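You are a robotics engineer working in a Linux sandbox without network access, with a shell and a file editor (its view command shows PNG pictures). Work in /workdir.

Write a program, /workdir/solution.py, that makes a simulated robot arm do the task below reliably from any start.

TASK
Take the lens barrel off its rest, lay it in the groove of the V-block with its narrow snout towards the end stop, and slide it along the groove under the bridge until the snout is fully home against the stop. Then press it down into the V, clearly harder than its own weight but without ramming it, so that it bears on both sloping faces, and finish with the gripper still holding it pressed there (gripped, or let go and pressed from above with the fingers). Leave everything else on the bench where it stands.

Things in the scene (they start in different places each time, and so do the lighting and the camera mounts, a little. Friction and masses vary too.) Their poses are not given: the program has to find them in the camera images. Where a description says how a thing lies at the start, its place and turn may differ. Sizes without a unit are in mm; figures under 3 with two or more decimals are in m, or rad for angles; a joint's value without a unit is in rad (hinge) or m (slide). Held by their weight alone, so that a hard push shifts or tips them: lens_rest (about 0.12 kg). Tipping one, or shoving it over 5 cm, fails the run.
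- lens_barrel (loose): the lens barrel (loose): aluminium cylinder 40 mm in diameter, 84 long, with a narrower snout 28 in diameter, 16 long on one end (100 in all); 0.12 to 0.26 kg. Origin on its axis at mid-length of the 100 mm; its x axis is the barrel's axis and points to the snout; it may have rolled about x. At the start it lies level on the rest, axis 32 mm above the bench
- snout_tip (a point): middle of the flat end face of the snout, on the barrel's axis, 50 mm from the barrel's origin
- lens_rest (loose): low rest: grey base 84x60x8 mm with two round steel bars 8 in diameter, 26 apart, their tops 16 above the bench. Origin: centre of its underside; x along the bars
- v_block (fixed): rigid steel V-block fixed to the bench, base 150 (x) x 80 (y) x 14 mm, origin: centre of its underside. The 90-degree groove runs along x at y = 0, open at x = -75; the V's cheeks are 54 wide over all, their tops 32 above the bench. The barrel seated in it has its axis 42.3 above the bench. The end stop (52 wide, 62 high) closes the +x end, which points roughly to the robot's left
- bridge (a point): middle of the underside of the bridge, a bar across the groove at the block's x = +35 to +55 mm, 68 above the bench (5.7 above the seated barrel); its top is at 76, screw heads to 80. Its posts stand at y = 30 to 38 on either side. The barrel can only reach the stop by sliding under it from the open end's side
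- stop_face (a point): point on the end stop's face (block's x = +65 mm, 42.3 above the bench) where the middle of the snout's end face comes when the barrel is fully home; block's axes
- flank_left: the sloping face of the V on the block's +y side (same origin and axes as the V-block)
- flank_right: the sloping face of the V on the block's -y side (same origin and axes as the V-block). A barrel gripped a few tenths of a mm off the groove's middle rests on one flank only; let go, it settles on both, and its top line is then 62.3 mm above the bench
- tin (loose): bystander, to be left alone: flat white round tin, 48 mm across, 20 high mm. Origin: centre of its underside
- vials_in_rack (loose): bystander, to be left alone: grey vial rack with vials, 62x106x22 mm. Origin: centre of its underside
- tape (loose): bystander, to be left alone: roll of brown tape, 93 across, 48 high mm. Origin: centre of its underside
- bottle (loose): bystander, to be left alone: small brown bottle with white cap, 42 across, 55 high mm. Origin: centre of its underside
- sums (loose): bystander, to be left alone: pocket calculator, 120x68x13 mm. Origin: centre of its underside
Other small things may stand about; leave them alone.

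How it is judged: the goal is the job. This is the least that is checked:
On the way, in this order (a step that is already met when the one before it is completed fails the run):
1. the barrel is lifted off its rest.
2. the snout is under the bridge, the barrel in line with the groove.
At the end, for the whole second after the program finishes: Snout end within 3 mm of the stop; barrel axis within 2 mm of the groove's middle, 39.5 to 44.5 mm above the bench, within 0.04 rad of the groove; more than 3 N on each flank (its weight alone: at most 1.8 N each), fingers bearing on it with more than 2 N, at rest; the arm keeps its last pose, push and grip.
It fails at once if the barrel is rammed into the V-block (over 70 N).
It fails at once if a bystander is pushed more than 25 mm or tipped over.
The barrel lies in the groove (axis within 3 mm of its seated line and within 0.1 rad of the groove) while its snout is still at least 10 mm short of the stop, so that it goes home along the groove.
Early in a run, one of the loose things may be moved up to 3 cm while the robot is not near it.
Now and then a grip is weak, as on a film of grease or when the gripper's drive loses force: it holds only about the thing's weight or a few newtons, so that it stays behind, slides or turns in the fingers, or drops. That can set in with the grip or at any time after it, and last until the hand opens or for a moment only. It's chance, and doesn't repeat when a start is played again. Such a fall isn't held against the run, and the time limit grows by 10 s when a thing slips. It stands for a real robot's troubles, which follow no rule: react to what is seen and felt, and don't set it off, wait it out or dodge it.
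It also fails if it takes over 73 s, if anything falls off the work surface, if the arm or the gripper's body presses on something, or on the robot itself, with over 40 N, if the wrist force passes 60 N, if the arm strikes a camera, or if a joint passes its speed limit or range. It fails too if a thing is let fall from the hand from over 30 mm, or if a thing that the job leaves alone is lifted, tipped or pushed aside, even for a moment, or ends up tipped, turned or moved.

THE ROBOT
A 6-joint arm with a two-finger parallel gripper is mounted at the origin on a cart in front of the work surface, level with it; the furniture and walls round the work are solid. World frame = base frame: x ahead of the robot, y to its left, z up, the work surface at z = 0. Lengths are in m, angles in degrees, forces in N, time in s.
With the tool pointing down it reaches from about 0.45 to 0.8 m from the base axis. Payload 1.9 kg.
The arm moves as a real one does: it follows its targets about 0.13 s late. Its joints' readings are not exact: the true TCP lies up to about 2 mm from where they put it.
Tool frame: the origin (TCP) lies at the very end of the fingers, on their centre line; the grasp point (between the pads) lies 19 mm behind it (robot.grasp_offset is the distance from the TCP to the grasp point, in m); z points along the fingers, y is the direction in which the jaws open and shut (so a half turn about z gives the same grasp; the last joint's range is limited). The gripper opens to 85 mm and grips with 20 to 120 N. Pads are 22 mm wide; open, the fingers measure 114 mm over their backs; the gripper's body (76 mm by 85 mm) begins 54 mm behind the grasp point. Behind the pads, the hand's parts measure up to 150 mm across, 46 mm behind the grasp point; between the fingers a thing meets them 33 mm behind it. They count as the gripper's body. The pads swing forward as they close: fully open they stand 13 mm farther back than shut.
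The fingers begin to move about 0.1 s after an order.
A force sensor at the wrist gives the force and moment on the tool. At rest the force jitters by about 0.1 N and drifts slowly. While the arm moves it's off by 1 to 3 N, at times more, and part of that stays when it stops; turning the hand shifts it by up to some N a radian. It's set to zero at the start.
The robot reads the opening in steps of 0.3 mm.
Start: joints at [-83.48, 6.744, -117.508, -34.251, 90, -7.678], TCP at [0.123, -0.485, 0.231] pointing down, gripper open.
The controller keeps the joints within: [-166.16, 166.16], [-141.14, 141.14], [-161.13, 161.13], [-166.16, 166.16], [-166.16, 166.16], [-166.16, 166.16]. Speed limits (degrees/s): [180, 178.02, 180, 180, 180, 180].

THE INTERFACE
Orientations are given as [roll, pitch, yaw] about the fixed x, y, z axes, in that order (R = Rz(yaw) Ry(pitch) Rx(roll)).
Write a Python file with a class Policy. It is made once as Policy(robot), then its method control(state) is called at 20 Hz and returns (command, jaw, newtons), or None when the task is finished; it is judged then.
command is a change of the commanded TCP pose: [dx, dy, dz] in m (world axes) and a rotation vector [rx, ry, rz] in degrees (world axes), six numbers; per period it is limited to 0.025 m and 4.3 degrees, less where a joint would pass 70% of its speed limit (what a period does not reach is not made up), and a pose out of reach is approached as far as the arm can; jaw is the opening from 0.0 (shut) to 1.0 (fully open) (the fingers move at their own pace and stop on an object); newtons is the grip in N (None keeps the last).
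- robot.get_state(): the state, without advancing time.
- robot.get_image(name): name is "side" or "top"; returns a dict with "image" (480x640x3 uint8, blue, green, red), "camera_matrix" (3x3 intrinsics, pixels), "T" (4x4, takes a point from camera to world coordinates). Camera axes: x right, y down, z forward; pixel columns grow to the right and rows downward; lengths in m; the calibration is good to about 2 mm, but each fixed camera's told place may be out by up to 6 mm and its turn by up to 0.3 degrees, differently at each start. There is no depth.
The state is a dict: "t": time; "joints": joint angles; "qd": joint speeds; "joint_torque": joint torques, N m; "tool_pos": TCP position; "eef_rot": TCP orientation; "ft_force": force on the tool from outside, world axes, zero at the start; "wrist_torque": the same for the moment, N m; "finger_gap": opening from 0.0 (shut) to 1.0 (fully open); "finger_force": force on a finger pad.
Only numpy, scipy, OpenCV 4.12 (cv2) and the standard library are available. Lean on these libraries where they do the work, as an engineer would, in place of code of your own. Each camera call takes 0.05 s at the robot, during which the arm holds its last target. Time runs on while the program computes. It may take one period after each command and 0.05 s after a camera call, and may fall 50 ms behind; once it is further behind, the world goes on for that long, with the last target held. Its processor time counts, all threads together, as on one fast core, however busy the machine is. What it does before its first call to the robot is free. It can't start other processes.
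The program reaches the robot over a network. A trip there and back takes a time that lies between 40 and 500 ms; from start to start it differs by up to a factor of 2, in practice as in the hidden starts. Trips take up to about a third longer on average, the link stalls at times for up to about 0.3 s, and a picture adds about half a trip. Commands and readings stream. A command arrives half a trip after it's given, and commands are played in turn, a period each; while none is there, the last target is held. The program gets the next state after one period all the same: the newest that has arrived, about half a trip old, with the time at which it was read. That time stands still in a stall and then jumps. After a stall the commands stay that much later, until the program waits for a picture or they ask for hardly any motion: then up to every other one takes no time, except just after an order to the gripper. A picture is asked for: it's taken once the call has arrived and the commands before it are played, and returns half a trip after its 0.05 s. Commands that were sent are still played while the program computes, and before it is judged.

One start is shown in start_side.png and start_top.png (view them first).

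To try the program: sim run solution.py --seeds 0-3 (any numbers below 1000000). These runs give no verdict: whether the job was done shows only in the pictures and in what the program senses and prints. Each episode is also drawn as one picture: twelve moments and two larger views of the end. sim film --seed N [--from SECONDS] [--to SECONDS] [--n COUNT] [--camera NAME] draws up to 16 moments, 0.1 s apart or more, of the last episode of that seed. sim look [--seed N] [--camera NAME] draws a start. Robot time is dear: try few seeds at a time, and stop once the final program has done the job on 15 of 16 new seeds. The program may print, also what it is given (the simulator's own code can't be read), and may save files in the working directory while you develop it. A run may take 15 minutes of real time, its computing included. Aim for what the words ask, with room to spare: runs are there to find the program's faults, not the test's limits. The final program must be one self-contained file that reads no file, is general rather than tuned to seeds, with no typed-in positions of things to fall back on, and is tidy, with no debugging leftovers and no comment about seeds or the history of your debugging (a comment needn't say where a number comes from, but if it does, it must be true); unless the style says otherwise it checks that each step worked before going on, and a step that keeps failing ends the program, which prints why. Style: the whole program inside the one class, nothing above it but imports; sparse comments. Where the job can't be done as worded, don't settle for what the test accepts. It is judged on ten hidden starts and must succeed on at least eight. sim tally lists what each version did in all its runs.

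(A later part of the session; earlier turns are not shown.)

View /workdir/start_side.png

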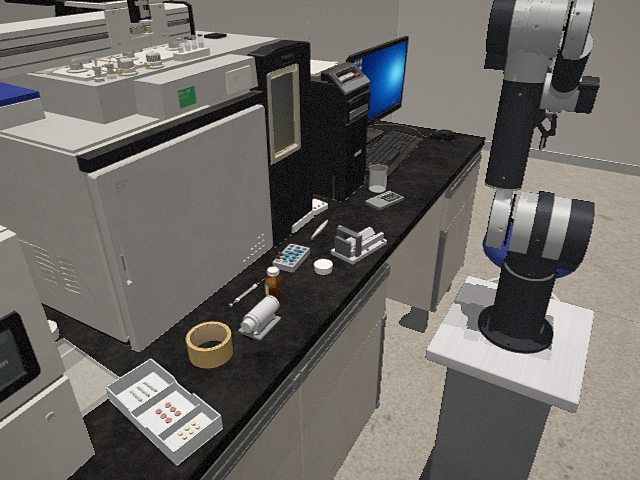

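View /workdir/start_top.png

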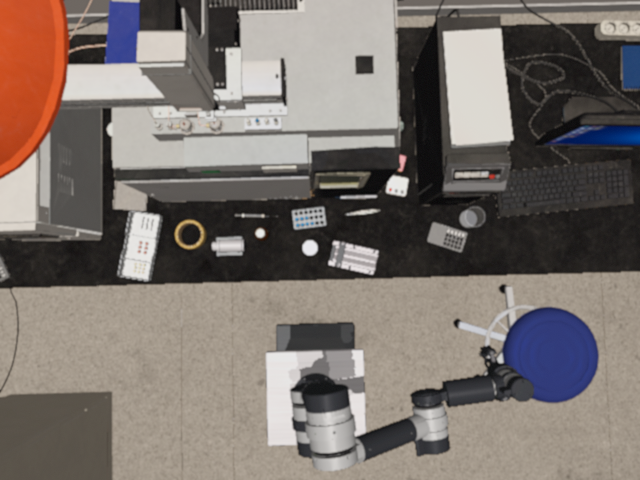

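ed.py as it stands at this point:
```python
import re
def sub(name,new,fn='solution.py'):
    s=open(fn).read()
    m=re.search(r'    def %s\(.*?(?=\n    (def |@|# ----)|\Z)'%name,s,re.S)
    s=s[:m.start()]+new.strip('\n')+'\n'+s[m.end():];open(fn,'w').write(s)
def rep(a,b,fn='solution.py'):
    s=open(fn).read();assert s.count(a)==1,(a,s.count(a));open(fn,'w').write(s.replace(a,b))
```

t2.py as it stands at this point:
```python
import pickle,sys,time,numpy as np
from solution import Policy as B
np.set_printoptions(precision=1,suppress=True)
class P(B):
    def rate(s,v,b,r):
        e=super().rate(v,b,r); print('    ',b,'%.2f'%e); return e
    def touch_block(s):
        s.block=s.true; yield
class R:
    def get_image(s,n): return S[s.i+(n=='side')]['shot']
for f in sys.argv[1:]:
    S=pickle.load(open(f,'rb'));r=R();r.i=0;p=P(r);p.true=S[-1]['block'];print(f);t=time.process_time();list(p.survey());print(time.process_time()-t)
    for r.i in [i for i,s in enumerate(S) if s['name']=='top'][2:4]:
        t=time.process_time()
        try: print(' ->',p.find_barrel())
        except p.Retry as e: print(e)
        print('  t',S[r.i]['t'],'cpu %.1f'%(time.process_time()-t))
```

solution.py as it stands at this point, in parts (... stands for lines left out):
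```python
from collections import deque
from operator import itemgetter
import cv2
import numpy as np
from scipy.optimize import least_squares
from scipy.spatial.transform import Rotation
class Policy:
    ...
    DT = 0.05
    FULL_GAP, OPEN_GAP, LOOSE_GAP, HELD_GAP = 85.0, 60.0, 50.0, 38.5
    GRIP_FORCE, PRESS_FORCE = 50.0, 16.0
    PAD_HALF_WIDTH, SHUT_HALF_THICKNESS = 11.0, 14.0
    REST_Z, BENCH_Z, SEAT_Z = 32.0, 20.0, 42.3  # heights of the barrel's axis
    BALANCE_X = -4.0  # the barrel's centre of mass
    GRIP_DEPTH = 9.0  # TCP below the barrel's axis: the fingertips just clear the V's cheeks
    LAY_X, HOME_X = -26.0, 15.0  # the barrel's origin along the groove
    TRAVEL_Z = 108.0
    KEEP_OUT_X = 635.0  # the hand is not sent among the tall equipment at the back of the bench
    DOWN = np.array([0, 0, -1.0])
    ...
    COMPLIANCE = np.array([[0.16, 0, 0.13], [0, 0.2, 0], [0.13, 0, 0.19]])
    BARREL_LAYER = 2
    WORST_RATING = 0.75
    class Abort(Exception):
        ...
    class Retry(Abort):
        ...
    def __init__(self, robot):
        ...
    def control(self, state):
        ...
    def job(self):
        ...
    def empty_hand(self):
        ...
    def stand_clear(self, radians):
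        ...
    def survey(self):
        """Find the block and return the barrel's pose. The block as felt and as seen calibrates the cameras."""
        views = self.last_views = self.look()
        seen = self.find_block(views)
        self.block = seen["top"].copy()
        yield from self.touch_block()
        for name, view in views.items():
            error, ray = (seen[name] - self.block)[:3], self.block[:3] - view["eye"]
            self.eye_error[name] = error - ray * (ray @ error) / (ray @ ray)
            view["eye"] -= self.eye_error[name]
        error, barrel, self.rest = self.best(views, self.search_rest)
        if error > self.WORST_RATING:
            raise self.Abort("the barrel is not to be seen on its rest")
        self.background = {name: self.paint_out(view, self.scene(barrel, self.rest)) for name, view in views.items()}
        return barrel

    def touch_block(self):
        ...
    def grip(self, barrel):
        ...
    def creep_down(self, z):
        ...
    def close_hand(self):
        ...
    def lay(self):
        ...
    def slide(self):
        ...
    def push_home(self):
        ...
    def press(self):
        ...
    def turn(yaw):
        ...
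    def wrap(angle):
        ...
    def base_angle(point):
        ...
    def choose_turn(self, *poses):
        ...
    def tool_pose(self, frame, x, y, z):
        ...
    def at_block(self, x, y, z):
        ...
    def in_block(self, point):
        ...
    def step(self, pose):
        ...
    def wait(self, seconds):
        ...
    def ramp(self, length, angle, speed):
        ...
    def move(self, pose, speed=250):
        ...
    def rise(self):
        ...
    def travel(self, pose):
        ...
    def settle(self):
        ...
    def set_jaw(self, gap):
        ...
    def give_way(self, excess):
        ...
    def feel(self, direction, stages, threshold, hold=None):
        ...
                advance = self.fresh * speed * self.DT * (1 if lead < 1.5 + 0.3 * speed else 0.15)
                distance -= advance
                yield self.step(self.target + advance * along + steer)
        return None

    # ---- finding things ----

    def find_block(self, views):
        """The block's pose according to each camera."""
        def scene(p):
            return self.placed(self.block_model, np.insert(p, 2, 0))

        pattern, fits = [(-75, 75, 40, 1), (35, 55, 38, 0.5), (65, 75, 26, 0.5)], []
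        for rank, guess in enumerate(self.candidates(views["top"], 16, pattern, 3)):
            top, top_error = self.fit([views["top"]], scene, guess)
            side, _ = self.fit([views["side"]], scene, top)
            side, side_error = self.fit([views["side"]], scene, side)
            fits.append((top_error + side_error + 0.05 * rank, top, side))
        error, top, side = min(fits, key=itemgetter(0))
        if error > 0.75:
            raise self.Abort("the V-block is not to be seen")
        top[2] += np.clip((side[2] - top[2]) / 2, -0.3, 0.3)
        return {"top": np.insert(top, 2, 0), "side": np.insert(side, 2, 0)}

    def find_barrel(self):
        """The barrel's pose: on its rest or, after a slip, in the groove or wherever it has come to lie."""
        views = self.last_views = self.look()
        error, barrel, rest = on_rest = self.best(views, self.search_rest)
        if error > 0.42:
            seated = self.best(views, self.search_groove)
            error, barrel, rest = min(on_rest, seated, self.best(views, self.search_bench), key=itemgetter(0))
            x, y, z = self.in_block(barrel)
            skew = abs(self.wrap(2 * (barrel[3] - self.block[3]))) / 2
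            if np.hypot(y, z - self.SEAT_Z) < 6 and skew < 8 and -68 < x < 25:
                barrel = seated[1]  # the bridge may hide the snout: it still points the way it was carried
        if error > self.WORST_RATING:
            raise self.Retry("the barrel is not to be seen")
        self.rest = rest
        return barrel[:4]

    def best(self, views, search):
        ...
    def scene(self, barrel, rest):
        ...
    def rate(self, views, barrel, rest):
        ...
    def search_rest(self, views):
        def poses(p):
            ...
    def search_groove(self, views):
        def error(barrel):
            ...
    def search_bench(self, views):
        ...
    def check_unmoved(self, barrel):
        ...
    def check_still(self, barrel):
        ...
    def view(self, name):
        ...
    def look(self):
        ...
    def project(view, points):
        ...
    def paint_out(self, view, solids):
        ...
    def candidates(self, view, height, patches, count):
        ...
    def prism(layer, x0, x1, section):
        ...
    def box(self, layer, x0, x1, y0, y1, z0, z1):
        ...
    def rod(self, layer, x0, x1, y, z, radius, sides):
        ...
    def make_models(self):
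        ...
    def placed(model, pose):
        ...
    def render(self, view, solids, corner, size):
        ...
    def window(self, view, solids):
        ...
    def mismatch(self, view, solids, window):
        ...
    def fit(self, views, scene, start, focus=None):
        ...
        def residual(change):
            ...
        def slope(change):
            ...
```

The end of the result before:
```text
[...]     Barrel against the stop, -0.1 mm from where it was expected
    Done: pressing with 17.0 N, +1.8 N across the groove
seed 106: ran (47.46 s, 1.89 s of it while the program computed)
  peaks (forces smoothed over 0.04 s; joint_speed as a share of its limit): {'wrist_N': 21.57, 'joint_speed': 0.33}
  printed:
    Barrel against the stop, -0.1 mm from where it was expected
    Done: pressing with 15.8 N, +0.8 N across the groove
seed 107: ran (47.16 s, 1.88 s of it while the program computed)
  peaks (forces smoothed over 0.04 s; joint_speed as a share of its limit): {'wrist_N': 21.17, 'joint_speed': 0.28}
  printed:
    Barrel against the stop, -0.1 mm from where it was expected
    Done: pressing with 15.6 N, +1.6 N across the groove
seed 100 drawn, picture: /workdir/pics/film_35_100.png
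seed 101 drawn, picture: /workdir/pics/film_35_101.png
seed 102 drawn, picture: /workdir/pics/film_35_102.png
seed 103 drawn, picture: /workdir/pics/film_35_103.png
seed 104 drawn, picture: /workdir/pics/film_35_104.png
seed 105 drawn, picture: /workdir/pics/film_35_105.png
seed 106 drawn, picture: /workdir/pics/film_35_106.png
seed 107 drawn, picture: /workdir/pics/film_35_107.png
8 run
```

```bash
cd /workdir; sim run solution.py --seeds 108-115; cat > v4.py <<'E'
import cv2,glob,sys,numpy as np
for fn,rg in (('a.png',range(100,108)),('b.png',range(108,116))):
    T=[]
    for s in rg:
        im=cv2.imread(sorted(glob.glob('pics/film_*_%d.png'%s))[-1])
        a=cv2.resize(im[85:185,75:205],(286,220),interpolation=cv2.INTER_CUBIC);b=cv2.resize(im[845:1045,750:1010],(286,220),interpolation=cv2.INTER_CUBIC);c=im[790:1010,140:460]
        t=cv2.convertScaleAbs(np.hstack([a,b,c]),alpha=1.5);cv2.putText(t,str(s),(4,18),0,.6,(0,255,255),2);T.append(t)
    cv2.imwrite(fn,np.vstack([np.hstack(T[i:i+2]) for i in range(0,8,2)]))
E
python3 v4.py
```

View /workdir/pics/film_35_100.png

View /workdir/a.png

View /workdir/b.png

```text
seed 108: ran (45.28 s, 1.89 s of it while the program computed)
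  peaks (forces smoothed over 0.04 s; joint_speed as a share of its limit): {'wrist_N': 16.76, 'joint_speed': 0.43}
  printed:
    Barrel against the stop, -0.2 mm from where it was expected
    Done: pressing with 16.5 N, +1.9 N across the groove
seed 109: ran (44.66 s, 1.76 s of it while the program computed)
  peaks (forces smoothed over 0.04 s; joint_speed as a share of its limit): {'wrist_N': 16.91, 'joint_speed': 0.35}
  printed:
    Barrel against the stop, -0.1 mm from where it was expected
    Done: pressing with 16.5 N, +1.2 N across the groove
seed 110: ran (12.2 s, 0.97 s of it while the program computed)
  peaks (forces smoothed over 0.04 s; joint_speed as a share of its limit): {'wrist_N': 1.1, 'joint_speed': 0.45}
  printed:
    Stopped: the bridge is not where the cameras see it
seed 111: ran (46.31 s, 1.75 s of it while the program computed)
  peaks (forces smoothed over 0.04 s; joint_speed as a share of its limit): {'wrist_N': 21.63, 'joint_speed': 0.31}
  printed:
    Barrel against the stop, -0.1 mm from where it was expected
    Done: pressing with 16.5 N, +1.4 N across the groove
seed 112: ran (42.14 s, 1.65 s of it while the program computed)
  peaks (forces smoothed over 0.04 s; joint_speed as a share of its limit): {'wrist_N': 19.83, 'joint_speed': 0.35}
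  printed:
    Barrel against the stop, -0.1 mm from where it was expected
    Done: pressing with 16.2 N, +1.8 N across the groove
seed 113: ran (45.52 s, 1.71 s of it while the program computed)
  peaks (forces smoothed over 0.04 s; joint_speed as a share of its limit): {'wrist_N': 30.13, 'joint_speed': 0.29}
  printed:
    Barrel against the stop, -0.1 mm from where it was expected
    Done: pressing with 16.5 N, +1.1 N across the groove
seed 114: ran (46.12 s, 1.92 s of it while the program computed)
  peaks (forces smoothed over 0.04 s; joint_speed as a share of its limit): {'wrist_N': 17.17, 'joint_speed': 0.28}
  printed:
    Barrel against the stop, -0.0 mm from where it was expected
    Done: pressing with 15.9 N, +0.8 N across the groove
seed 115: ran (45.24 s, 1.67 s of it while the program computed)
  peaks (forces smoothed over 0.04 s; joint_speed as a share of its limit): {'wrist_N': 19.71, 'joint_speed': 0.4}
  printed:
    Barrel against the stop, -0.0 mm from where it was expected
    Done: pressing with 15.2 N, +1.3 N across the groove
seed 108 drawn, picture: /workdir/pics/film_43_108.png
seed 109 drawn, picture: /workdir/pics/film_43_109.png
seed 110 drawn, picture: /workdir/pics/film_43_110.png
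seed 111 drawn, picture: /workdir/pics/film_43_111.png
seed 112 drawn, picture: /workdir/pics/film_43_112.png
seed 113 drawn, picture: /workdir/pics/film_43_113.png
seed 114 drawn, picture: /workdir/pics/film_43_114.png
seed 115 drawn, picture: /workdir/pics/film_43_115.png
8 run
```

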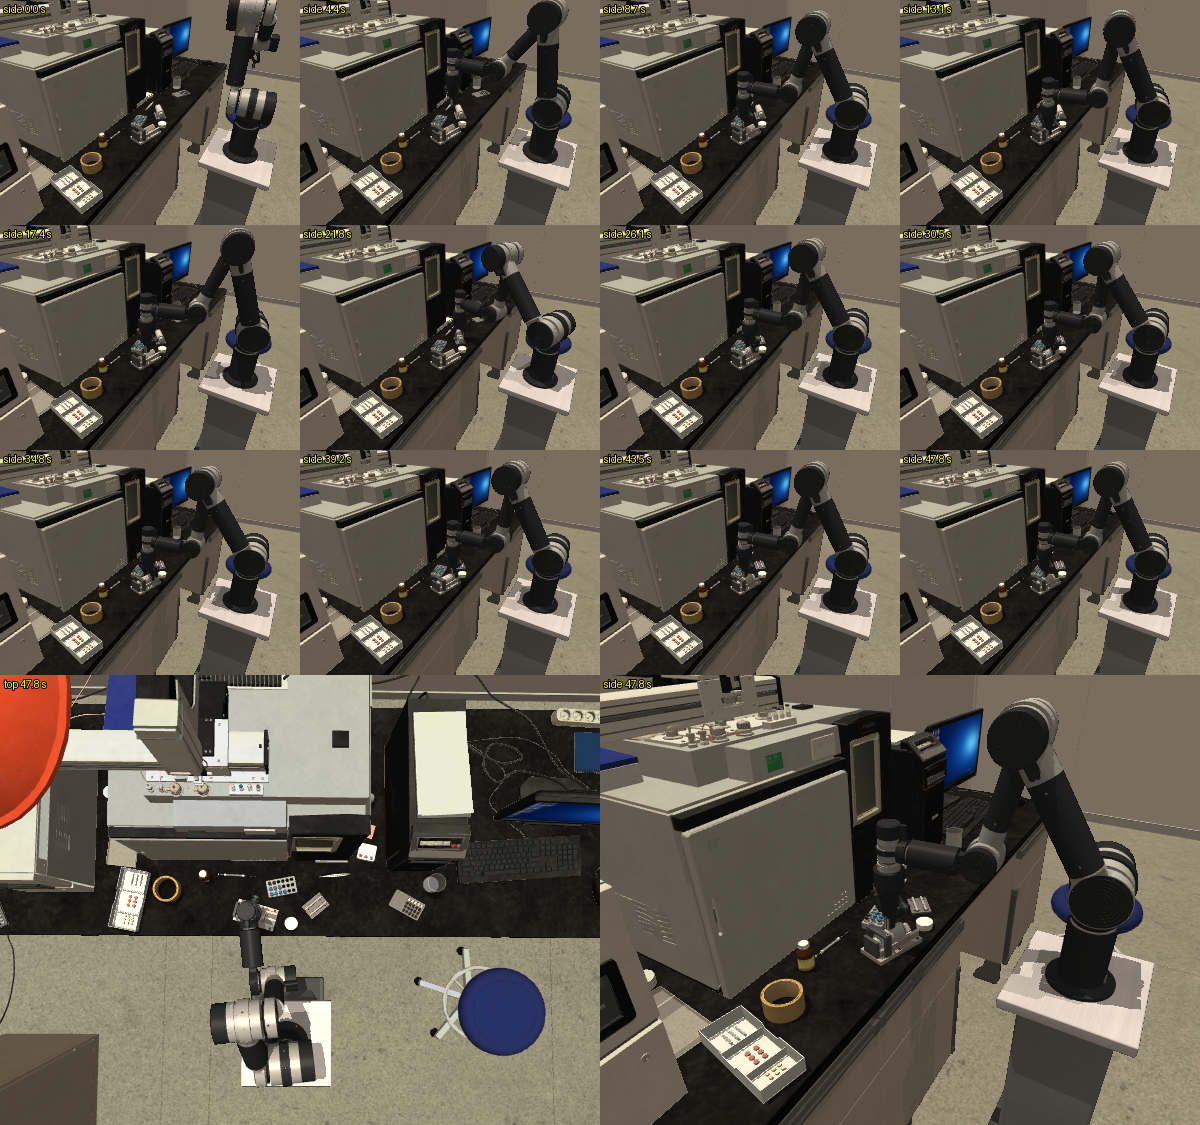

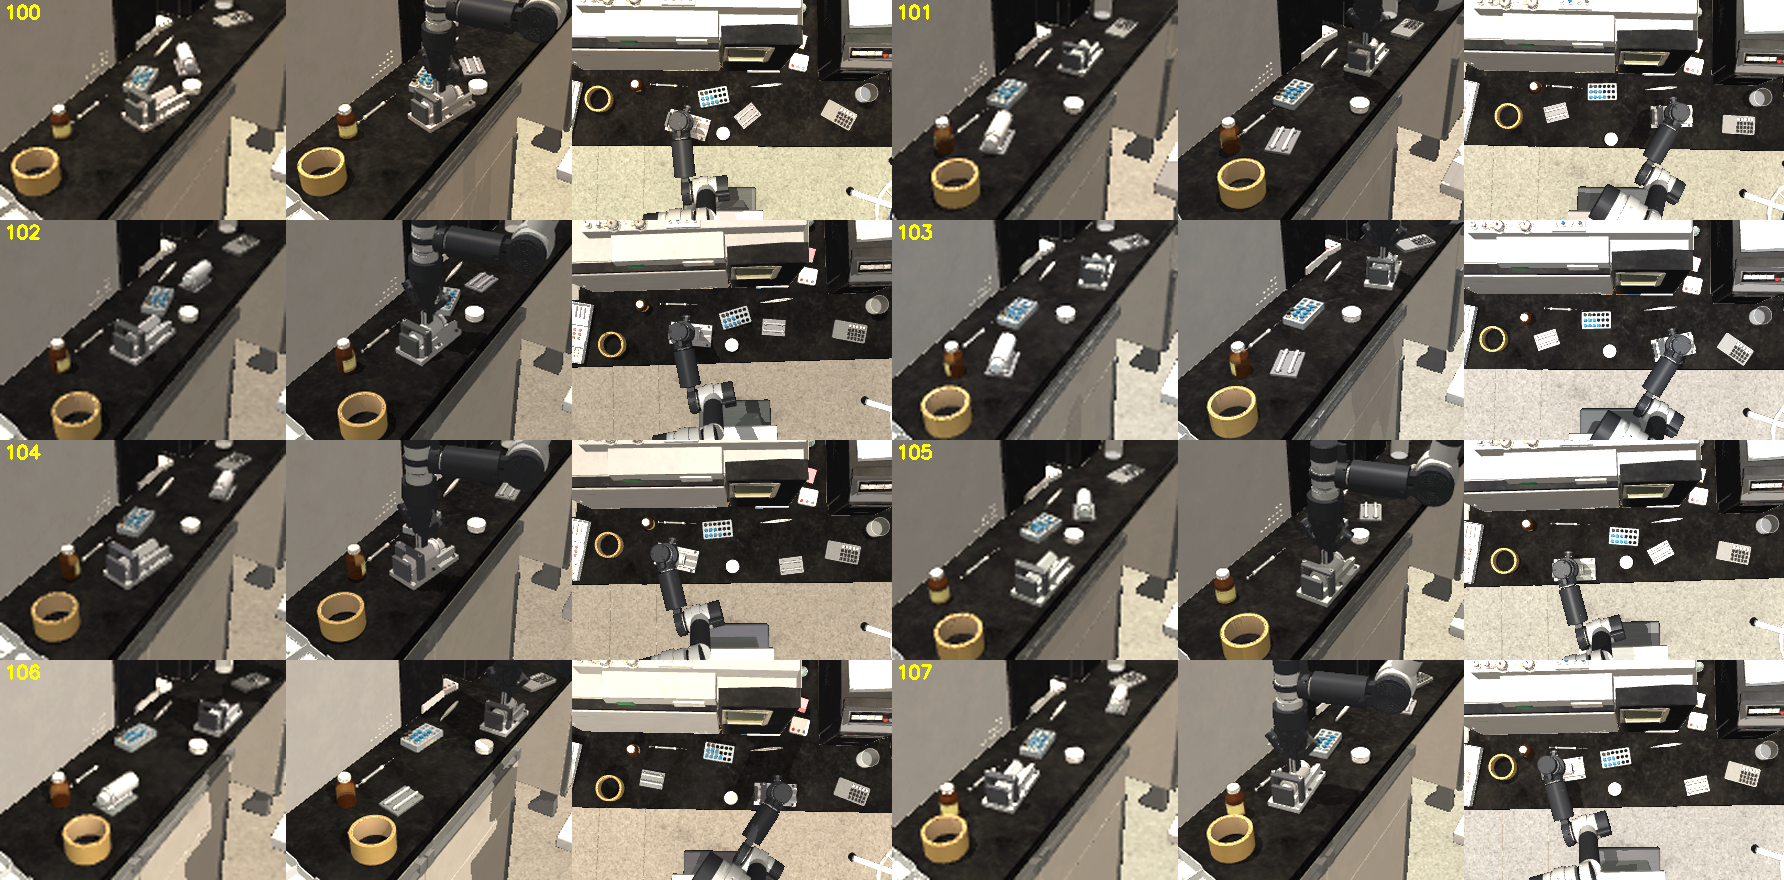

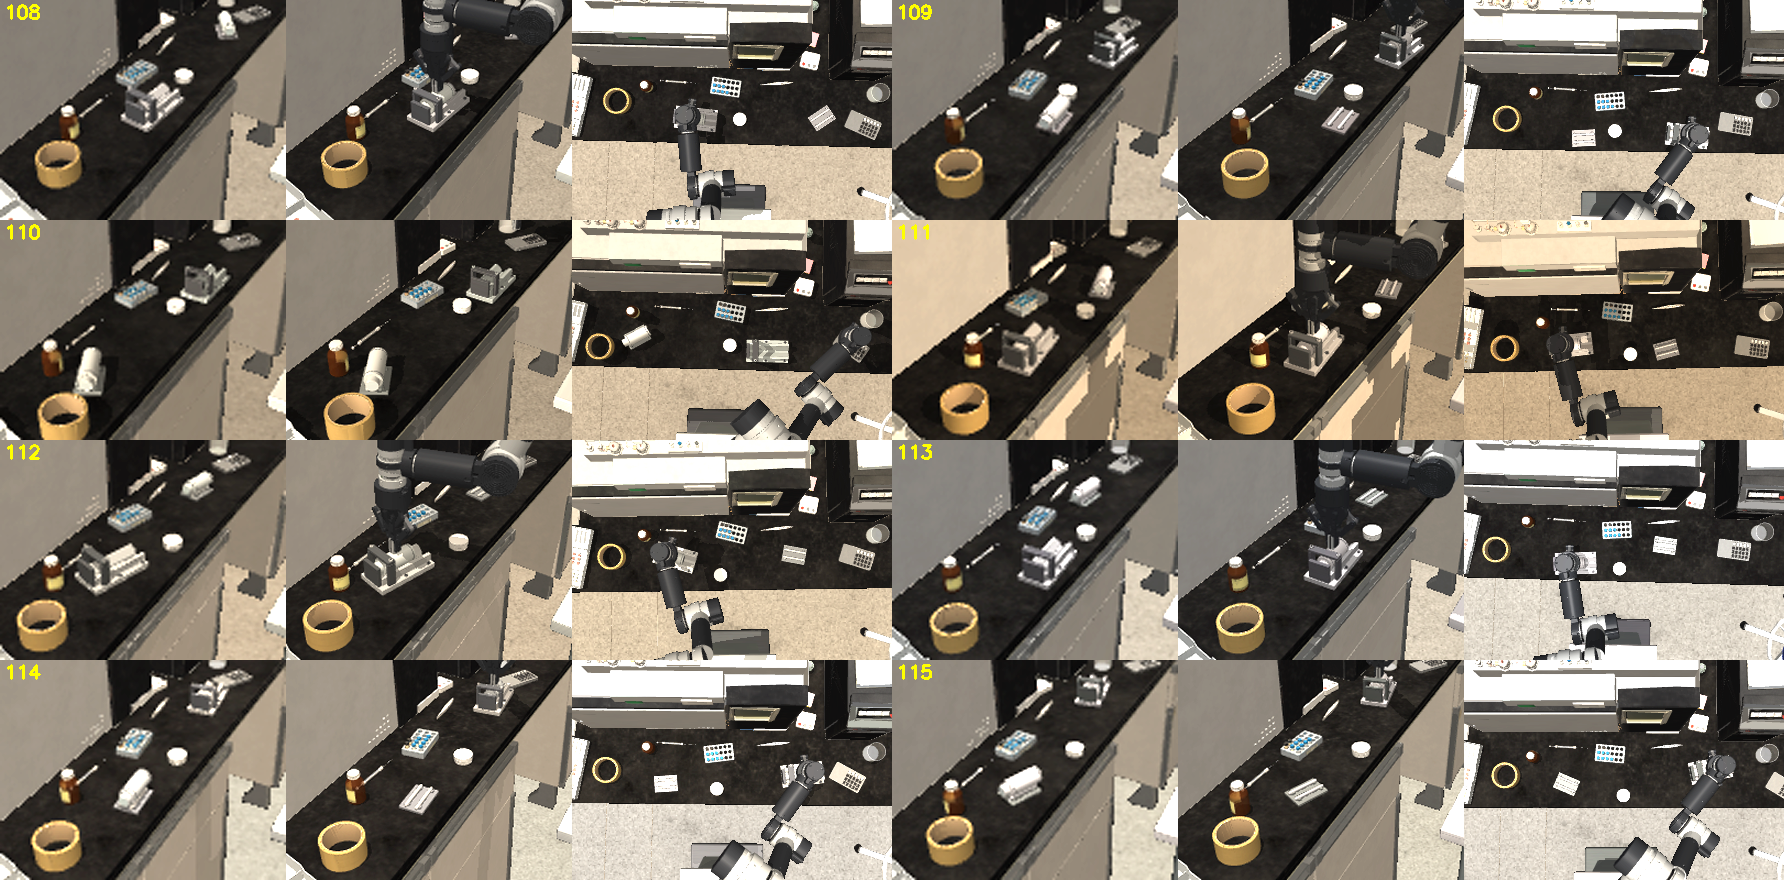

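```bash
cd /workdir; cp solution.py keep/tested.py; mkdir -p looks; for s in $(seq 100 115) $(seq 200 223); do for c in top side; do cp $(sim look --seed $s --camera $c | cut -d' ' -f2) looks/${s}_$c.png; done; done
cat > t6.py <<'E'
# warps preview pictures (which come without calibration) into a recorded camera's frame
import pickle,glob,cv2,numpy as np
from solution import Policy
S=pickle.load(open('data/r404331.pkl','rb'));ref={s['name']:s['shot'] for s in S[:2]};sets={};sift=cv2.SIFT_create(contrastThreshold=.02)
for n,r in ref.items():
    v=dict(K=r['camera_matrix'],R=r['T'][:3,:3],eye=1000*r['T'][:3,3]);m=np.zeros((480,640),'u1')
    cv2.fillConvexPoly(m,Policy.project(v,np.array([[380,650,0],[700,650,0],[700,-1000,0],[380,-1000,0.]])).astype('i4'),255)
    k0,d0=sift.detectAndCompute(r['image'],m)
    for f in sorted(glob.glob('looks/*_%s.png'%n)):
        im=cv2.imread(f);k,d=sift.detectAndCompute(im,None)
        M=[a for a,b in cv2.BFMatcher().knnMatch(d0,d,2) if a.distance<.8*b.distance]
        H,i=cv2.findHomography(np.float32([k[a.trainIdx].pt for a in M]),np.float32([k0[a.queryIdx].pt for a in M]),cv2.RANSAC,1.2)
        sets.setdefault(f[6:9],{})[n]={**r,'image':cv2.warpPerspective(im,H,(640,480),flags=cv2.INTER_CUBIC)}
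for f in sorted(glob.glob('data/r*.pkl')): sets[f[5:12]]={s['name']:s['shot'] for s in pickle.load(open(f,'rb'))[:2]}
pickle.dump(sets,open('looks/sets.pkl','wb'))
E
cat > t7.py <<'E'
import pickle,numpy as np,cv2
from solution import Policy
np.set_printoptions(precision=0,suppress=True)
class R:
    def get_image(s,n): return d[n]
mm=cv2.minMaxLoc;sc=[]
def spy(a): r=mm(a);sc.append(r[1]);return r
cv2.minMaxLoc=spy
for k,d in pickle.load(open('looks/sets.pkl','rb')).items():
    p=Policy(R());V=p.look();scene=lambda q:p.placed(p.block_model,np.insert(q,2,0));o=k;sc.clear()
    for i,g in enumerate(p.candidates(V['top'],16,[(-75, 75, 40, 1), (35, 55, 38, 0.5), (65, 75, 26, 0.5)],3)):
        t,e=p.fit([V['top']],scene,g);s,_=p.fit([V['side']],scene,t);s,e2=p.fit([V['side']],scene,s)
        o+=' | %4d %4d ncc %.2f e %.2f %.2f d%3d %5.1f'%(t[0],t[1],sc[i],e,e2,np.linalg.norm((t-s)[:2]),t[2]-s[2])
    print(o)
E
export OPENBLAS_NUM_THREADS=1; python3 t6.py; python3 t7.py
```

```text
100 |  455  112 ncc 0.79 e 0.22 0.29 d  1   0.5 |  495 -416 ncc 0.65 e 0.33 0.45 d 15  12.2 |  532  554 ncc 0.65 e 0.37 0.60 d 11   0.8
101 |  495 -206 ncc 0.79 e 0.22 0.15 d  2   0.1 |  810  568 ncc 0.66 e 0.14 0.54 d 54 -14.0 |  580   63 ncc 0.66 e 0.32 0.63 d 26  -8.4
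102 |  487  142 ncc 0.78 e 0.24 0.27 d  7   0.2 |  807  569 ncc 0.73 e 0.21 0.52 d 31   4.4 |  533  548 ncc 0.68 e 0.37 0.59 d  4  -0.6
103 |  459 -215 ncc 0.84 e 0.19 0.15 d  4  -0.2 |  455 -425 ncc 0.67 e 0.37 0.46 d 22   1.9 |  538  555 ncc 0.67 e 0.35 0.56 d  3   0.6
104 |  472  186 ncc 0.80 e 0.19 0.12 d  5   0.1 |  569   56 ncc 0.66 e 0.30 0.55 d 18   3.6 |  485 -388 ncc 0.66 e 0.35 0.56 d 61  -5.4
105 |  431  164 ncc 0.81 e 0.24 0.15 d  3   0.3 |  547    5 ncc 0.67 e 0.31 0.34 d 13   2.8 |  473 -392 ncc 0.67 e 0.34 0.54 d 13   1.4
106 |  436 -202 ncc 0.83 e 0.19 0.48 d  6  12.4 |  688   82 ncc 0.70 e 0.32 0.63 d  6  -0.8 |  584   19 ncc 0.66 e 0.31 0.50 d 54   3.0
107 |  517  199 ncc 0.82 e 0.17 0.19 d  1  -0.3 |  491 -420 ncc 0.67 e 0.34 0.62 d 10  -3.2 |  535  554 ncc 0.67 e 0.34 0.56 d  4  -0.2
108 |  465  118 ncc 0.76 e 0.24 0.23 d  4  -0.1 |  809  564 ncc 0.67 e 0.15 0.47 d 44  -6.7 |  537  549 ncc 0.67 e 0.36 0.55 d  0  -1.2
109 |  437 -248 ncc 0.78 e 0.24 0.21 d  3  -0.3 |  553   46 ncc 0.66 e 0.31 0.38 d 18   3.8 |  809  571 ncc 0.66 e 0.18 0.52 d 43  -9.7
110 |  449 -160 ncc 0.80 e 0.26 0.33 d 35   0.1 |  480 -446 ncc 0.66 e 0.33 0.55 d  8  12.4 |  590   -4 ncc 0.64 e 0.35 0.51 d 18   3.2
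111 |  476  156 ncc 0.76 e 0.20 0.17 d 26  -1.1 |  693   91 ncc 0.65 e 0.36 0.38 d 49   4.9 |  592   30 ncc 0.62 e 0.34 0.55 d 27  25.5
112 |  497  198 ncc 0.79 e 0.22 0.15 d  3   0.6 |  489 -439 ncc 0.67 e 0.33 0.51 d 24  10.5 |  590   12 ncc 0.66 e 0.34 0.51 d  7   1.9
113 |  441  141 ncc 0.79 e 0.20 0.16 d  1  -0.0 |  805  569 ncc 0.67 e 0.27 0.43 d 48  -5.0 |  563   16 ncc 0.66 e 0.29 0.47 d 17   2.7
114 |  489 -272 ncc 0.83 e 0.15 0.30 d 10  -0.3 |  560   44 ncc 0.68 e 0.31 0.44 d 11   6.0 |  537  554 ncc 0.66 e 0.34 0.56 d  2   0.9
115 |  513 -327 ncc 0.85 e 0.17 0.17 d  1  -0.4 |  574   48 ncc 0.67 e 0.31 0.42 d 11   3.9 |  537  554 ncc 0.67 e 0.33 0.56 d  3   0.9
200 |  450  197 ncc 0.83 e 0.18 0.14 d  5   0.2 |  571   13 ncc 0.66 e 0.32 0.41 d 17   8.7 |  809  575 ncc 0.66 e 0.25 0.55 d 32 -14.1
201 |  436  231 ncc 0.81 e 0.18 0.16 d  2   0.1 |  540    0 ncc 0.68 e 0.31 0.35 d 25  -3.6 |  480 -439 ncc 0.67 e 0.34 0.55 d 18   0.4
202 |  498  224 ncc 0.76 e 0.15 0.18 d  3  -0.2 |  807  569 ncc 0.72 e 0.24 0.54 d 55 -21.0 |  463 -429 ncc 0.67 e 0.34 0.51 d 11  22.7
203 |  465  210 ncc 0.83 e 0.19 0.15 d  2   0.3 |  687   81 ncc 0.70 e 0.29 0.40 d 46  -3.8 |  507 -411 ncc 0.66 e 0.34 0.45 d 30   6.7
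204 |  504  172 ncc 0.85 e 0.19 0.15 d 27  -0.2 |  806  509 ncc 0.74 e 0.21 0.64 d 23  -1.1 |  685   62 ncc 0.69 e 0.33 0.45 d  1   4.3
205 |  493  230 ncc 0.81 e 0.14 0.55 d 12   9.7 |  689   84 ncc 0.71 e 0.31 0.67 d  1   1.6 |  580   49 ncc 0.65 e 0.32 0.63 d  2  -3.2
206 |  497  251 ncc 0.76 e 0.17 0.17 d  1   1.0 |  809  569 ncc 0.65 e 0.12 0.54 d 25 -21.8 |  499 -380 ncc 0.64 e 0.34 0.35 d 48  -2.2
207 |  475  144 ncc 0.81 e 0.16 0.14 d  1   0.2 |  587   -4 ncc 0.63 e 0.33 0.46 d 13   8.8 |  528  557 ncc 0.58 e 0.42 0.60 d  8   1.6
208 |  436  249 ncc 0.81 e 0.23 0.15 d  2  -0.1 |  804  571 ncc 0.68 e 0.30 0.55 d 19   0.7 |  566  -14 ncc 0.67 e 0.30 0.34 d 10  -0.5
209 |  456 -235 ncc 0.84 e 0.19 0.16 d  2   0.3 |  549  -13 ncc 0.65 e 0.31 0.53 d 25  -0.9 |  486 -427 ncc 0.65 e 0.33 0.54 d  3  16.6
210 |  433 -226 ncc 0.80 e 0.20 0.26 d 29  -0.2 |  557   71 ncc 0.69 e 0.31 0.47 d 27   2.8 |  489 -412 ncc 0.66 e 0.36 0.57 d 18   7.9
211 |  453  272 ncc 0.76 e 0.12 0.14 d  0   0.1 |  808  571 ncc 0.72 e 0.20 0.54 d 37 -11.0 |  556   46 ncc 0.64 e 0.32 0.40 d 11   5.0
212 |  522 -277 ncc 0.81 e 0.22 0.17 d  1  -0.8 |  463 -470 ncc 0.65 e 0.34 0.50 d 22  14.0 |  587   13 ncc 0.63 e 0.30 0.45 d 13   6.0
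213 |  470 -143 ncc 0.82 e 0.23 0.17 d 24   0.9 |  584   30 ncc 0.63 e 0.27 0.48 d 19   5.4 |  494 -442 ncc 0.62 e 0.32 0.51 d 11   7.4
214 |  464  175 ncc 0.78 e 0.19 0.14 d  3   0.1 |  568   37 ncc 0.67 e 0.29 0.61 d 21  -6.0 |  488 -439 ncc 0.65 e 0.32 0.39 d  7  12.5
215 |  492   71 ncc 0.82 e 0.18 0.28 d  5   0.1 |  470 -401 ncc 0.65 e 0.33 0.56 d  4   4.7 |  809  562 ncc 0.64 e 0.36 0.59 d 58  42.2
216 |  494  253 ncc 0.74 e 0.22 0.17 d 14  -0.1 |  495 -426 ncc 0.69 e 0.35 0.39 d 15   4.0 |  558   59 ncc 0.68 e 0.32 0.46 d  5   5.1
217 |  483  249 ncc 0.76 e 0.20 0.18 d  0  -0.1 |  807  565 ncc 0.72 e 0.24 0.57 d 41 -24.5 |  538  554 ncc 0.66 e 0.35 0.54 d  2  -0.3
218 |  445  309 ncc 0.74 e 0.27 0.19 d 15  -0.7 |  486 -387 ncc 0.67 e 0.35 0.54 d 17   9.2 |  574   -3 ncc 0.64 e 0.31 0.45 d 12  13.3
219 |  491 -161 ncc 0.84 e 0.18 0.19 d  3   0.1 |  807  565 ncc 0.71 e 0.22 0.70 d  3  -2.9 |  535  554 ncc 0.66 e 0.33 0.56 d  3   0.7
220 |  448 -269 ncc 0.78 e 0.19 0.18 d  3   0.3 |  533  556 ncc 0.65 e 0.35 0.59 d  3   0.4 |  570   43 ncc 0.64 e 0.31 0.44 d 12  14.3
221 |  490  249 ncc 0.65 e 0.30 0.54 d 11   1.1 |  585   29 ncc 0.63 e 0.32 0.50 d 17   2.9 |  535  663 ncc 0.63 e 0.39 0.39 d 19   8.3
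222 |  444 -354 ncc 0.82 e 0.18 0.24 d  8  -0.5 |  537  553 ncc 0.66 e 0.34 0.56 d  2   0.1 |  483  565 ncc 0.65 e 0.29 0.56 d  8  -0.3
223 |  438 -333 ncc 0.81 e 0.19 0.17 d  3  -0.7 |  553    3 ncc 0.66 e 0.32 0.39 d 20  -2.6 |  687   79 ncc 0.62 e 0.40 0.44 d 22   5.7
r401932 |  489 -114 ncc 0.86 e 0.18 0.18 d 24  -0.7 |  480 -427 ncc 0.68 e 0.35 0.47 d  9   6.7 |  541  558 ncc 0.66 e 0.35 0.57 d  7   0.6
r403202 |  450  193 ncc 0.84 e 0.17 0.15 d 10  -0.0 |  468 -414 ncc 0.68 e 0.36 0.49 d  6  10.3 |  537  554 ncc 0.66 e 0.34 0.56 d  9   1.4
r404331 |  492 -167 ncc 0.83 e 0.20 0.17 d  2  -0.1 |  487 -386 ncc 0.68 e 0.34 0.51 d 14  12.4 |  583   29 ncc 0.65 e 0.31 0.52 d 10   3.0
r406843 |  512  114 ncc 0.80 e 0.20 0.17 d  2  -0.5 |  533  560 ncc 0.67 e 0.34 0.57 d  1   1.6 |  490 -420 ncc 0.66 e 0.34 0.48 d  7   7.5
r411113 |  443  107 ncc 0.75 e 0.23 0.18 d  9   0.4 |  542  557 ncc 0.68 e 0.36 0.58 d  3   2.3 |  489 -442 ncc 0.67 e 0.35 0.43 d 11   0.5
r411223 |  535  277 ncc 0.77 e 0.24 0.30 d  6   0.0 |  482 -384 ncc 0.64 e 0.34 0.57 d  0  -0.0 |  585   14 ncc 0.63 e 0.33 0.49 d 16  13.1
r412111 |  460  160 ncc 0.77 e 0.19 0.15 d  4   0.9 |  469 -455 ncc 0.65 e 0.33 0.45 d 16  23.9 |  582   36 ncc 0.65 e 0.28 0.56 d 14   7.2
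r413993 |  477  214 ncc 0.74 e 0.26 0.18 d  5   0.1 |  566   31 ncc 0.67 e 0.32 0.42 d 15  -2.4 |  486  564 ncc 0.66 e 0.34 0.58 d  8  -1.0
r421862 |  439  -22 ncc 0.81 e 0.21 0.15 d  2  -0.0 |  495 -400 ncc 0.68 e 0.36 0.48 d 20  -1.0 |  538  570 ncc 0.64 e 0.35 0.57 d  3  -0.2
r426913 |  507  195 ncc 0.75 e 0.17 0.33 d 12  -1.4 |  492 -394 ncc 0.67 e 0.34 0.51 d 28  10.3 |  541  567 ncc 0.62 e 0.34 0.57 d  1  -0.8
r427722 |  518 -282 ncc 0.79 e 0.18 0.13 d 13  -0.2 |  577   10 ncc 0.66 e 0.32 0.44 d 12  15.0 |  796   98 ncc 0.64 e 0.37 0.29 d 24  -5.0
r427945 |  501  138 ncc 0.81 e 0.21 0.18 d 16   0.4 |  496 -380 ncc 0.67 e 0.34 0.54 d 33   7.6 |  542  554 ncc 0.66 e 0.36 0.61 d  2  -0.0
r429042 |  531  -70 ncc 0.86 e 0.17 0.17 d  5   0.5 |  807  574 ncc 0.72 e 0.22 0.70 d 14  11.4 |  477 -440 ncc 0.68 e 0.34 0.43 d  9   0.3
r429244 |  491 -169 ncc 0.82 e 0.20 0.14 d  5  -0.2 |  805  569 ncc 0.70 e 0.28 0.57 d 26 -19.4 |  588   23 ncc 0.66 e 0.32 0.55 d 31  -3.3
r429912 |  448  123 ncc 0.80 e 0.18 0.16 d  5  -0.2 |  581    2 ncc 0.66 e 0.31 0.47 d 23   2.1 |  533  556 ncc 0.65 e 0.33 0.57 d  2   0.1
```

```bash
cd /workdir; cp keep/tested.py tested.py; python3 - <<'E'
from ed import *
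sub('find_block','''
    def find_block(self, views):
        """The block's pose according to each camera."""
        def scene(p):
            return self.placed(self.block_model, np.insert(p, 2, 0))

        pattern, fits = [(-75, 75, 40, 1), (35, 55, 38, 0.5), (65, 75, 26, 0.5)], []
        for rank, guess in enumerate(self.candidates(views["top"], 16, pattern, 3)):
            top, top_error = self.fit([views["top"]], scene, guess)
            side, _ = self.fit([views["side"]], scene, self.align(views["side"], scene(top), top))
            side, side_error = self.fit([views["side"]], scene, side)
            fits.append((top_error + side_error + 0.2 * (rank > 0), top, side))
        error, top, side = min(fits, key=itemgetter(0))
        if error > 0.9:
            raise self.Abort("the V-block is not to be seen")
        top[2] += np.clip((side[2] - top[2]) / 2, -0.3, 0.3)
        return {"top": np.insert(top, 2, 0), "side": np.insert(side, 2, 0)}

    def align(self, view, solids, place):
        """Shift the block's (x, y, yaw) to where a drawing of it, stop and bridge darker, suits the picture."""
        corner, size, mask = self.window(view, solids)
        cover, faces = self.render(view, solids, corner, size)
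        drawing = cover @ np.select([faces[:, 0] < 0, faces[:, 0] < 3], [0, 1], 0.3).astype(np.float32)
        area = cv2.getRectSubPix(view["grey"], (size + 28).tolist(), (corner + (size - 1) / 2).tolist())
        match = cv2.matchTemplate(area, drawing, cv2.TM_CCOEFF_NORMED, mask=mask.astype(np.uint8))
        pixel = self.project(view, np.r_[place[:2], 0]) + cv2.minMaxLoc(np.nan_to_num(match, posinf=0))[3] - 14
        ray = view["R"] @ np.linalg.solve(view["K"], np.r_[pixel, 1])
        return np.r_[(view["eye"] - ray * view["eye"][2] / ray[2])[:2], place[2]]
''')
E
cat > t8.py <<'E'
import pickle,numpy as np,cv2,time
from multiprocessing import Pool
from scipy.spatial.transform import Rotation
import solution,tested
sets=pickle.load(open('looks/sets.pkl','rb'))
class R:
    def __init__(s,d): s.d=d
    def get_image(s,n): return s.d[n]
def fb(M,d):
    p=M.Policy(R(d))
    try: return p.find_block(p.look())
    except p.Abort: return {'top':np.zeros(4),'side':np.zeros(4)}
def one(k):
    d=sets[k];a,b=fb(tested,d),fb(solution,d);rng=np.random.default_rng(int(k[-3:]));bad=[0,0]
    for i in range(6):
        e={}
        for n in d:
            T=d[n]['T'].copy();T[:3,3]+=rng.uniform(-.006,.006,3);T[:3,:3]=Rotation.from_rotvec(rng.uniform(-.3,.3,3),degrees=True).as_matrix()@T[:3,:3];e[n]={**d[n],'T':T}
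        for j,M in enumerate((tested,solution)): bad[j]+=int(np.linalg.norm((fb(M,e)['top']-b['top'])[:2])>30)
    return k,b['top'].round(),np.abs(a['top']-b['top']).max().round(2),np.abs(a['side']-b['side']).max().round(2),bad
with Pool(4) as P: O=P.map(one,list(sets))
for o in O: print(*o)
print(np.sum([o[-1] for o in O],0),6*len(O))
cv2.imwrite('a.png',np.vstack([np.hstack([cv2.resize(sets[k]['top']['image'][170:300,150:450],(900,390)),cv2.resize(sets[k]['side']['image'][180:375,180:420],(480,390))]) for k in ('110','221')]))
E
OPENBLAS_NUM_THREADS=1 python3 t8.py
```

View /workdir/a.png

```text
100 [455. 113.   0.  74.] 0.01 0.04 [0, 0]
101 [ 496. -207.    0.   93.] 0.01 0.03 [0, 0]
102 [487. 142.   0.  82.] 0.02 0.43 [0, 0]
103 [ 459. -216.    0.  102.] 0.01 0.09 [0, 0]
104 [473. 187.   0.  77.] 0.03 0.35 [0, 0]
105 [432. 165.   0.  90.] 0.04 0.09 [0, 0]
106 [ 436. -202.    0.   88.] 0.6 46.26 [1, 0]
107 [518. 200.   0.  98.] 0.0 0.0 [0, 0]
108 [466. 119.   0.  84.] 0.03 0.34 [0, 0]
109 [ 438. -249.    0.   84.] 0.03 0.06 [0, 0]
110 [ 450. -161.    0.   90.] 0.24 1.93 [0, 0]
111 [477. 157.   0.  95.] 0.0 0.12 [0, 0]
112 [498. 198.   0.  73.] 0.02 0.04 [0, 0]
113 [442. 142.   0.  94.] 0.01 0.2 [0, 0]
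114 [ 489. -272.    0.   97.] 0.09 0.66 [0, 0]
115 [ 513. -327.    0.  101.] 0.01 0.19 [0, 0]
200 [450. 197.   0.  78.] 0.01 0.12 [0, 0]
201 [437. 232.   0.  93.] 0.01 0.12 [0, 0]
202 [498. 224.   0.  96.] 0.02 0.08 [0, 0]
203 [465. 211.   0.  80.] 0.03 0.2 [0, 0]
204 [505. 172.   0.  80.] 0.02 0.14 [0, 0]
205 [494. 231.   0.  79.] 0.0 43.99 [1, 1]
206 [497. 252.   0.  84.] 0.0 0.19 [0, 0]
207 [476. 145.   0.  92.] 0.1 0.26 [0, 0]
208 [437. 250.   0.  91.] 0.0 0.13 [0, 0]
209 [ 456. -235.    0.   73.] 0.05 0.3 [0, 0]
210 [ 434. -226.    0.   94.] 0.0 0.33 [1, 0]
211 [453. 273.   0.  95.] 0.0 0.0 [0, 0]
212 [ 522. -277.    0.   99.] 0.26 1.06 [0, 0]
213 [ 471. -143.    0.   87.] 0.0 0.39 [0, 0]
214 [465. 176.   0. 104.] 0.02 0.08 [0, 0]
215 [492.  71.   0. 102.] 0.05 0.2 [0, 0]
216 [494. 254.   0.  93.] 0.02 0.07 [0, 0]
217 [483. 250.   0.  95.] 0.05 0.16 [0, 0]
218 [446. 309.   0.  94.] 0.0 0.05 [1, 0]
219 [ 492. -161.    0.  107.] 0.03 0.22 [1, 0]
220 [ 448. -270.    0.  105.] 0.0 0.5 [0, 0]
221 [491. 249.   0.  96.] 490.68 497.41 [6, 2]
222 [ 444. -354.    0.  102.] 0.0 0.06 [0, 0]
223 [ 438. -333.    0.   83.] 0.29 0.67 [0, 0]
r401932 [ 490. -115.    0.   99.] 0.0 0.1 [0, 0]
r403202 [451. 193.   0. 100.] 0.02 0.28 [0, 0]
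r404331 [ 493. -168.    0.   82.] 0.08 0.2 [0, 0]
r406843 [512. 114.   0.  97.] 0.09 0.28 [0, 0]
r411113 [444. 108.   0.  94.] 0.02 0.13 [0, 0]
r411223 [536. 278.   0.  77.] 0.0 0.12 [1, 0]
r412111 [461. 161.   0.  86.] 0.0 0.19 [0, 0]
r413993 [477. 215.   0.  76.] 0.07 0.6 [0, 0]
r421862 [439. -23.   0.  84.] 0.01 0.06 [0, 0]
r426913 [507. 196.   0.  76.] 0.5 6.41 [0, 0]
r427722 [ 519. -283.    0.  105.] 0.04 0.32 [0, 0]
r427945 [501. 138.   0.  73.] 0.05 0.32 [0, 0]
r429042 [531. -71.   0.  80.] 0.0 0.0 [0, 0]
r429244 [ 491. -170.    0.   93.] 0.13 0.39 [1, 0]
r429912 [448. 123.   0.  75.] 0.04 0.17 [0, 0]
[13  3] 330
```

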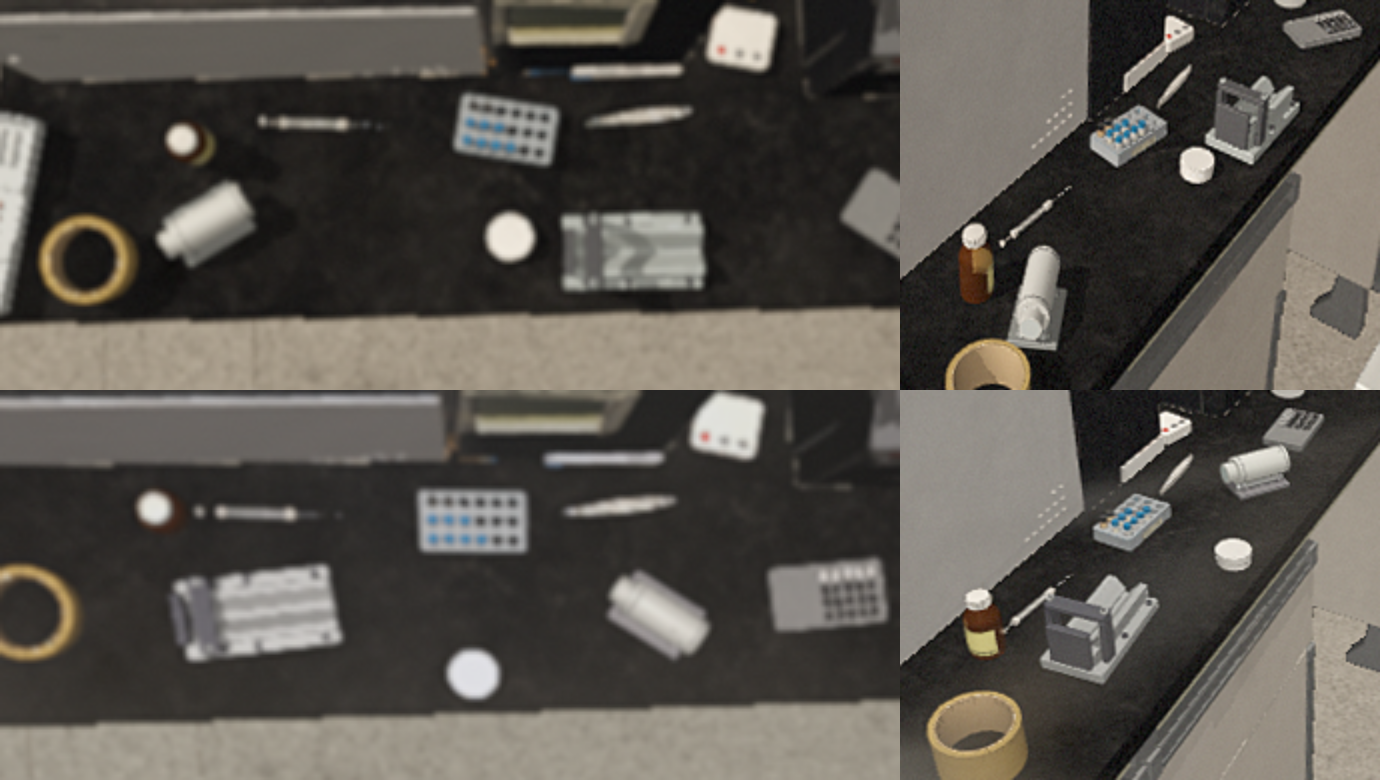

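```bash
cd /workdir; diff tested.py solution.py; export OPENBLAS_NUM_THREADS=1; python3 t2.py keep/c_* | grep -v '^    '; python3 - <<'E'
import pickle,numpy as np,solution
S=pickle.load(open('data/r411113.pkl','rb'));L=np.load('data/log411113.npy')
class R:
    i=0
    def get_image(s,n): s.i+=1; assert S[s.i-1]['name']==n; return S[s.i-1]['shot']
p=solution.Policy(R());d=[]
for l in L[L[:,0]<21]:
    assert p.control(dict(t=l[0],tool_pos=l[6:9]/1000,eef_rot=l[9:12],ft_force=l[12:15],finger_gap=l[18]/85,finger_force=l[19],joints=l[20:26],qd=np.zeros(6))) is not None
print('replayed to',l[0],'block diff',(p.block-S[-1]['block']).round(2))
E
mv tested.py solution_as_run.py; grep -n -i -E "seed|debug|open\(|pickle" solution.py; sim tally | tail -8
```

```text
385c385
<             side, _ = self.fit([views["side"]], scene, top)
---
>             side, _ = self.fit([views["side"]], scene, self.align(views["side"], scene(top), top))
387c387
<             fits.append((top_error + side_error + 0.05 * rank, top, side))
---
>             fits.append((top_error + side_error + 0.2 * (rank > 0), top, side))
389c389
<         if error > 0.75:
---
>         if error > 0.9:
392a393,403
> 
>     def align(self, view, solids, place):
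>         """Shift the block's (x, y, yaw) to where a drawing of it, stop and bridge darker, suits the picture."""
>         corner, size, mask = self.window(view, solids)
>         cover, faces = self.render(view, solids, corner, size)
>         drawing = cover @ np.select([faces[:, 0] < 0, faces[:, 0] < 3], [0, 1], 0.3).astype(np.float32)
>         area = cv2.getRectSubPix(view["grey"], (size + 28).tolist(), (corner + (size - 1) / 2).tolist())
>         match = cv2.matchTemplate(area, drawing, cv2.TM_CCOEFF_NORMED, mask=mask.astype(np.uint8))
>         pixel = self.project(view, np.r_[place[:2], 0]) + cv2.minMaxLoc(np.nan_to_num(match, posinf=0))[3] - 14
>         ray = view["R"] @ np.linalg.solve(view["K"], np.r_[pixel, 1])
>         return np.r_[(view["eye"] - ray * view["eye"][2] / ray[2])[:2], place[2]]
keep/c_r411113.pkl
1.7626484809999998
 -> [ 487.2 -152.4   32.    86.4]
  t 18.9583 cpu 0.4
 -> [438.4  89.5  42.3  94.4]
  t 30.5833 cpu 2.8
keep/c_r411223.pkl
1.8107661220000004
 -> [507.9 189.   35.3  73.2]
  t 28.25 cpu 2.3
 -> [526.3 258.4  42.3  76.9]
  t 53.1083 cpu 2.6
replayed to 20.9667 block diff [ 0.01 -0.    0.    0.02]
version 10, dev2.py: 1 runs, on seeds 23; peak wrist force 28 N, highest fall 42 mm, largest shift of a thing to be left alone 0 mm
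version 11, dev2.py: 1 runs, on seeds 23; peak wrist force 29 N, highest fall 42 mm, largest shift of a thing to be left alone 0 mm
version 12, dev2.py: 1 runs, on seeds 38; peak wrist force 19 N, highest fall 53 mm, largest shift of a thing to be left alone 0 mm
version 13, dev2.py: 1 runs, on seeds 26; peak wrist force 19 N, highest fall 11 mm, largest shift of a thing to be left alone 0 mm
version 14, dev2.py: 1 runs, on seeds 38; peak wrist force 28 N, highest fall 53 mm, largest shift of a thing to be left alone 0 mm
version 15, dev2.py: 1 runs, on seeds 23; peak wrist force 28 N, highest fall 42 mm, largest shift of a thing to be left alone 0 mm
version 16, solution.py: 16 runs, on seeds 100-115; peak wrist force 32 N, highest fall 0 mm, largest shift of a thing to be left alone 0 mm
The program as it stands hasn't run.
```

```bash
cd /workdir; sim tally; python3 -m py_compile solution.py && md5sum solution.py solution_as_run.py
```

```text
versions 1-4: 8 runs
version 5, dev2.py: 4 runs, on seeds 0-3; peak wrist force 29 N, highest fall 58 mm, largest shift of a thing to be left alone 5 mm
version 6, dev.py: 6 runs, on seeds 4-9; peak wrist force 38 N, highest fall 0 mm, largest shift of a thing to be left alone 0 mm
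version 7, dev2.py: 1 runs, on seeds 32; peak wrist force 32 N, highest fall 0 mm, largest shift of a thing to be left alone 0 mm
version 8, dev2.py: 1 runs, on seeds 21; peak wrist force 17 N, highest fall 712 mm, largest shift of a thing to be left alone 0 mm
version 9, dev2.py: 1 runs, on seeds 0; peak wrist force 57 N, highest fall 58 mm, largest shift of a thing to be left alone 0 mm
version 10, dev2.py: 1 runs, on seeds 23; peak wrist force 28 N, highest fall 42 mm, largest shift of a thing to be left alone 0 mm
version 11, dev2.py: 1 runs, on seeds 23; peak wrist force 29 N, highest fall 42 mm, largest shift of a thing to be left alone 0 mm
version 12, dev2.py: 1 runs, on seeds 38; peak wrist force 19 N, highest fall 53 mm, largest shift of a thing to be left alone 0 mm
version 13, dev2.py: 1 runs, on seeds 26; peak wrist force 19 N, highest fall 11 mm, largest shift of a thing to be left alone 0 mm
version 14, dev2.py: 1 runs, on seeds 38; peak wrist force 28 N, highest fall 53 mm, largest shift of a thing to be left alone 0 mm
version 15, dev2.py: 1 runs, on seeds 23; peak wrist force 28 N, highest fall 42 mm, largest shift of a thing to be left alone 0 mm
version 16, solution.py: 16 runs, on seeds 100-115; peak wrist force 32 N, highest fall 0 mm, largest shift of a thing to be left alone 0 mm
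The program as it stands hasn't run.
d6037433efc66b8d810173a0610052a5  solution.py
fe2fd053d9213960c49961c08dc7eefb  solution_as_run.py
```

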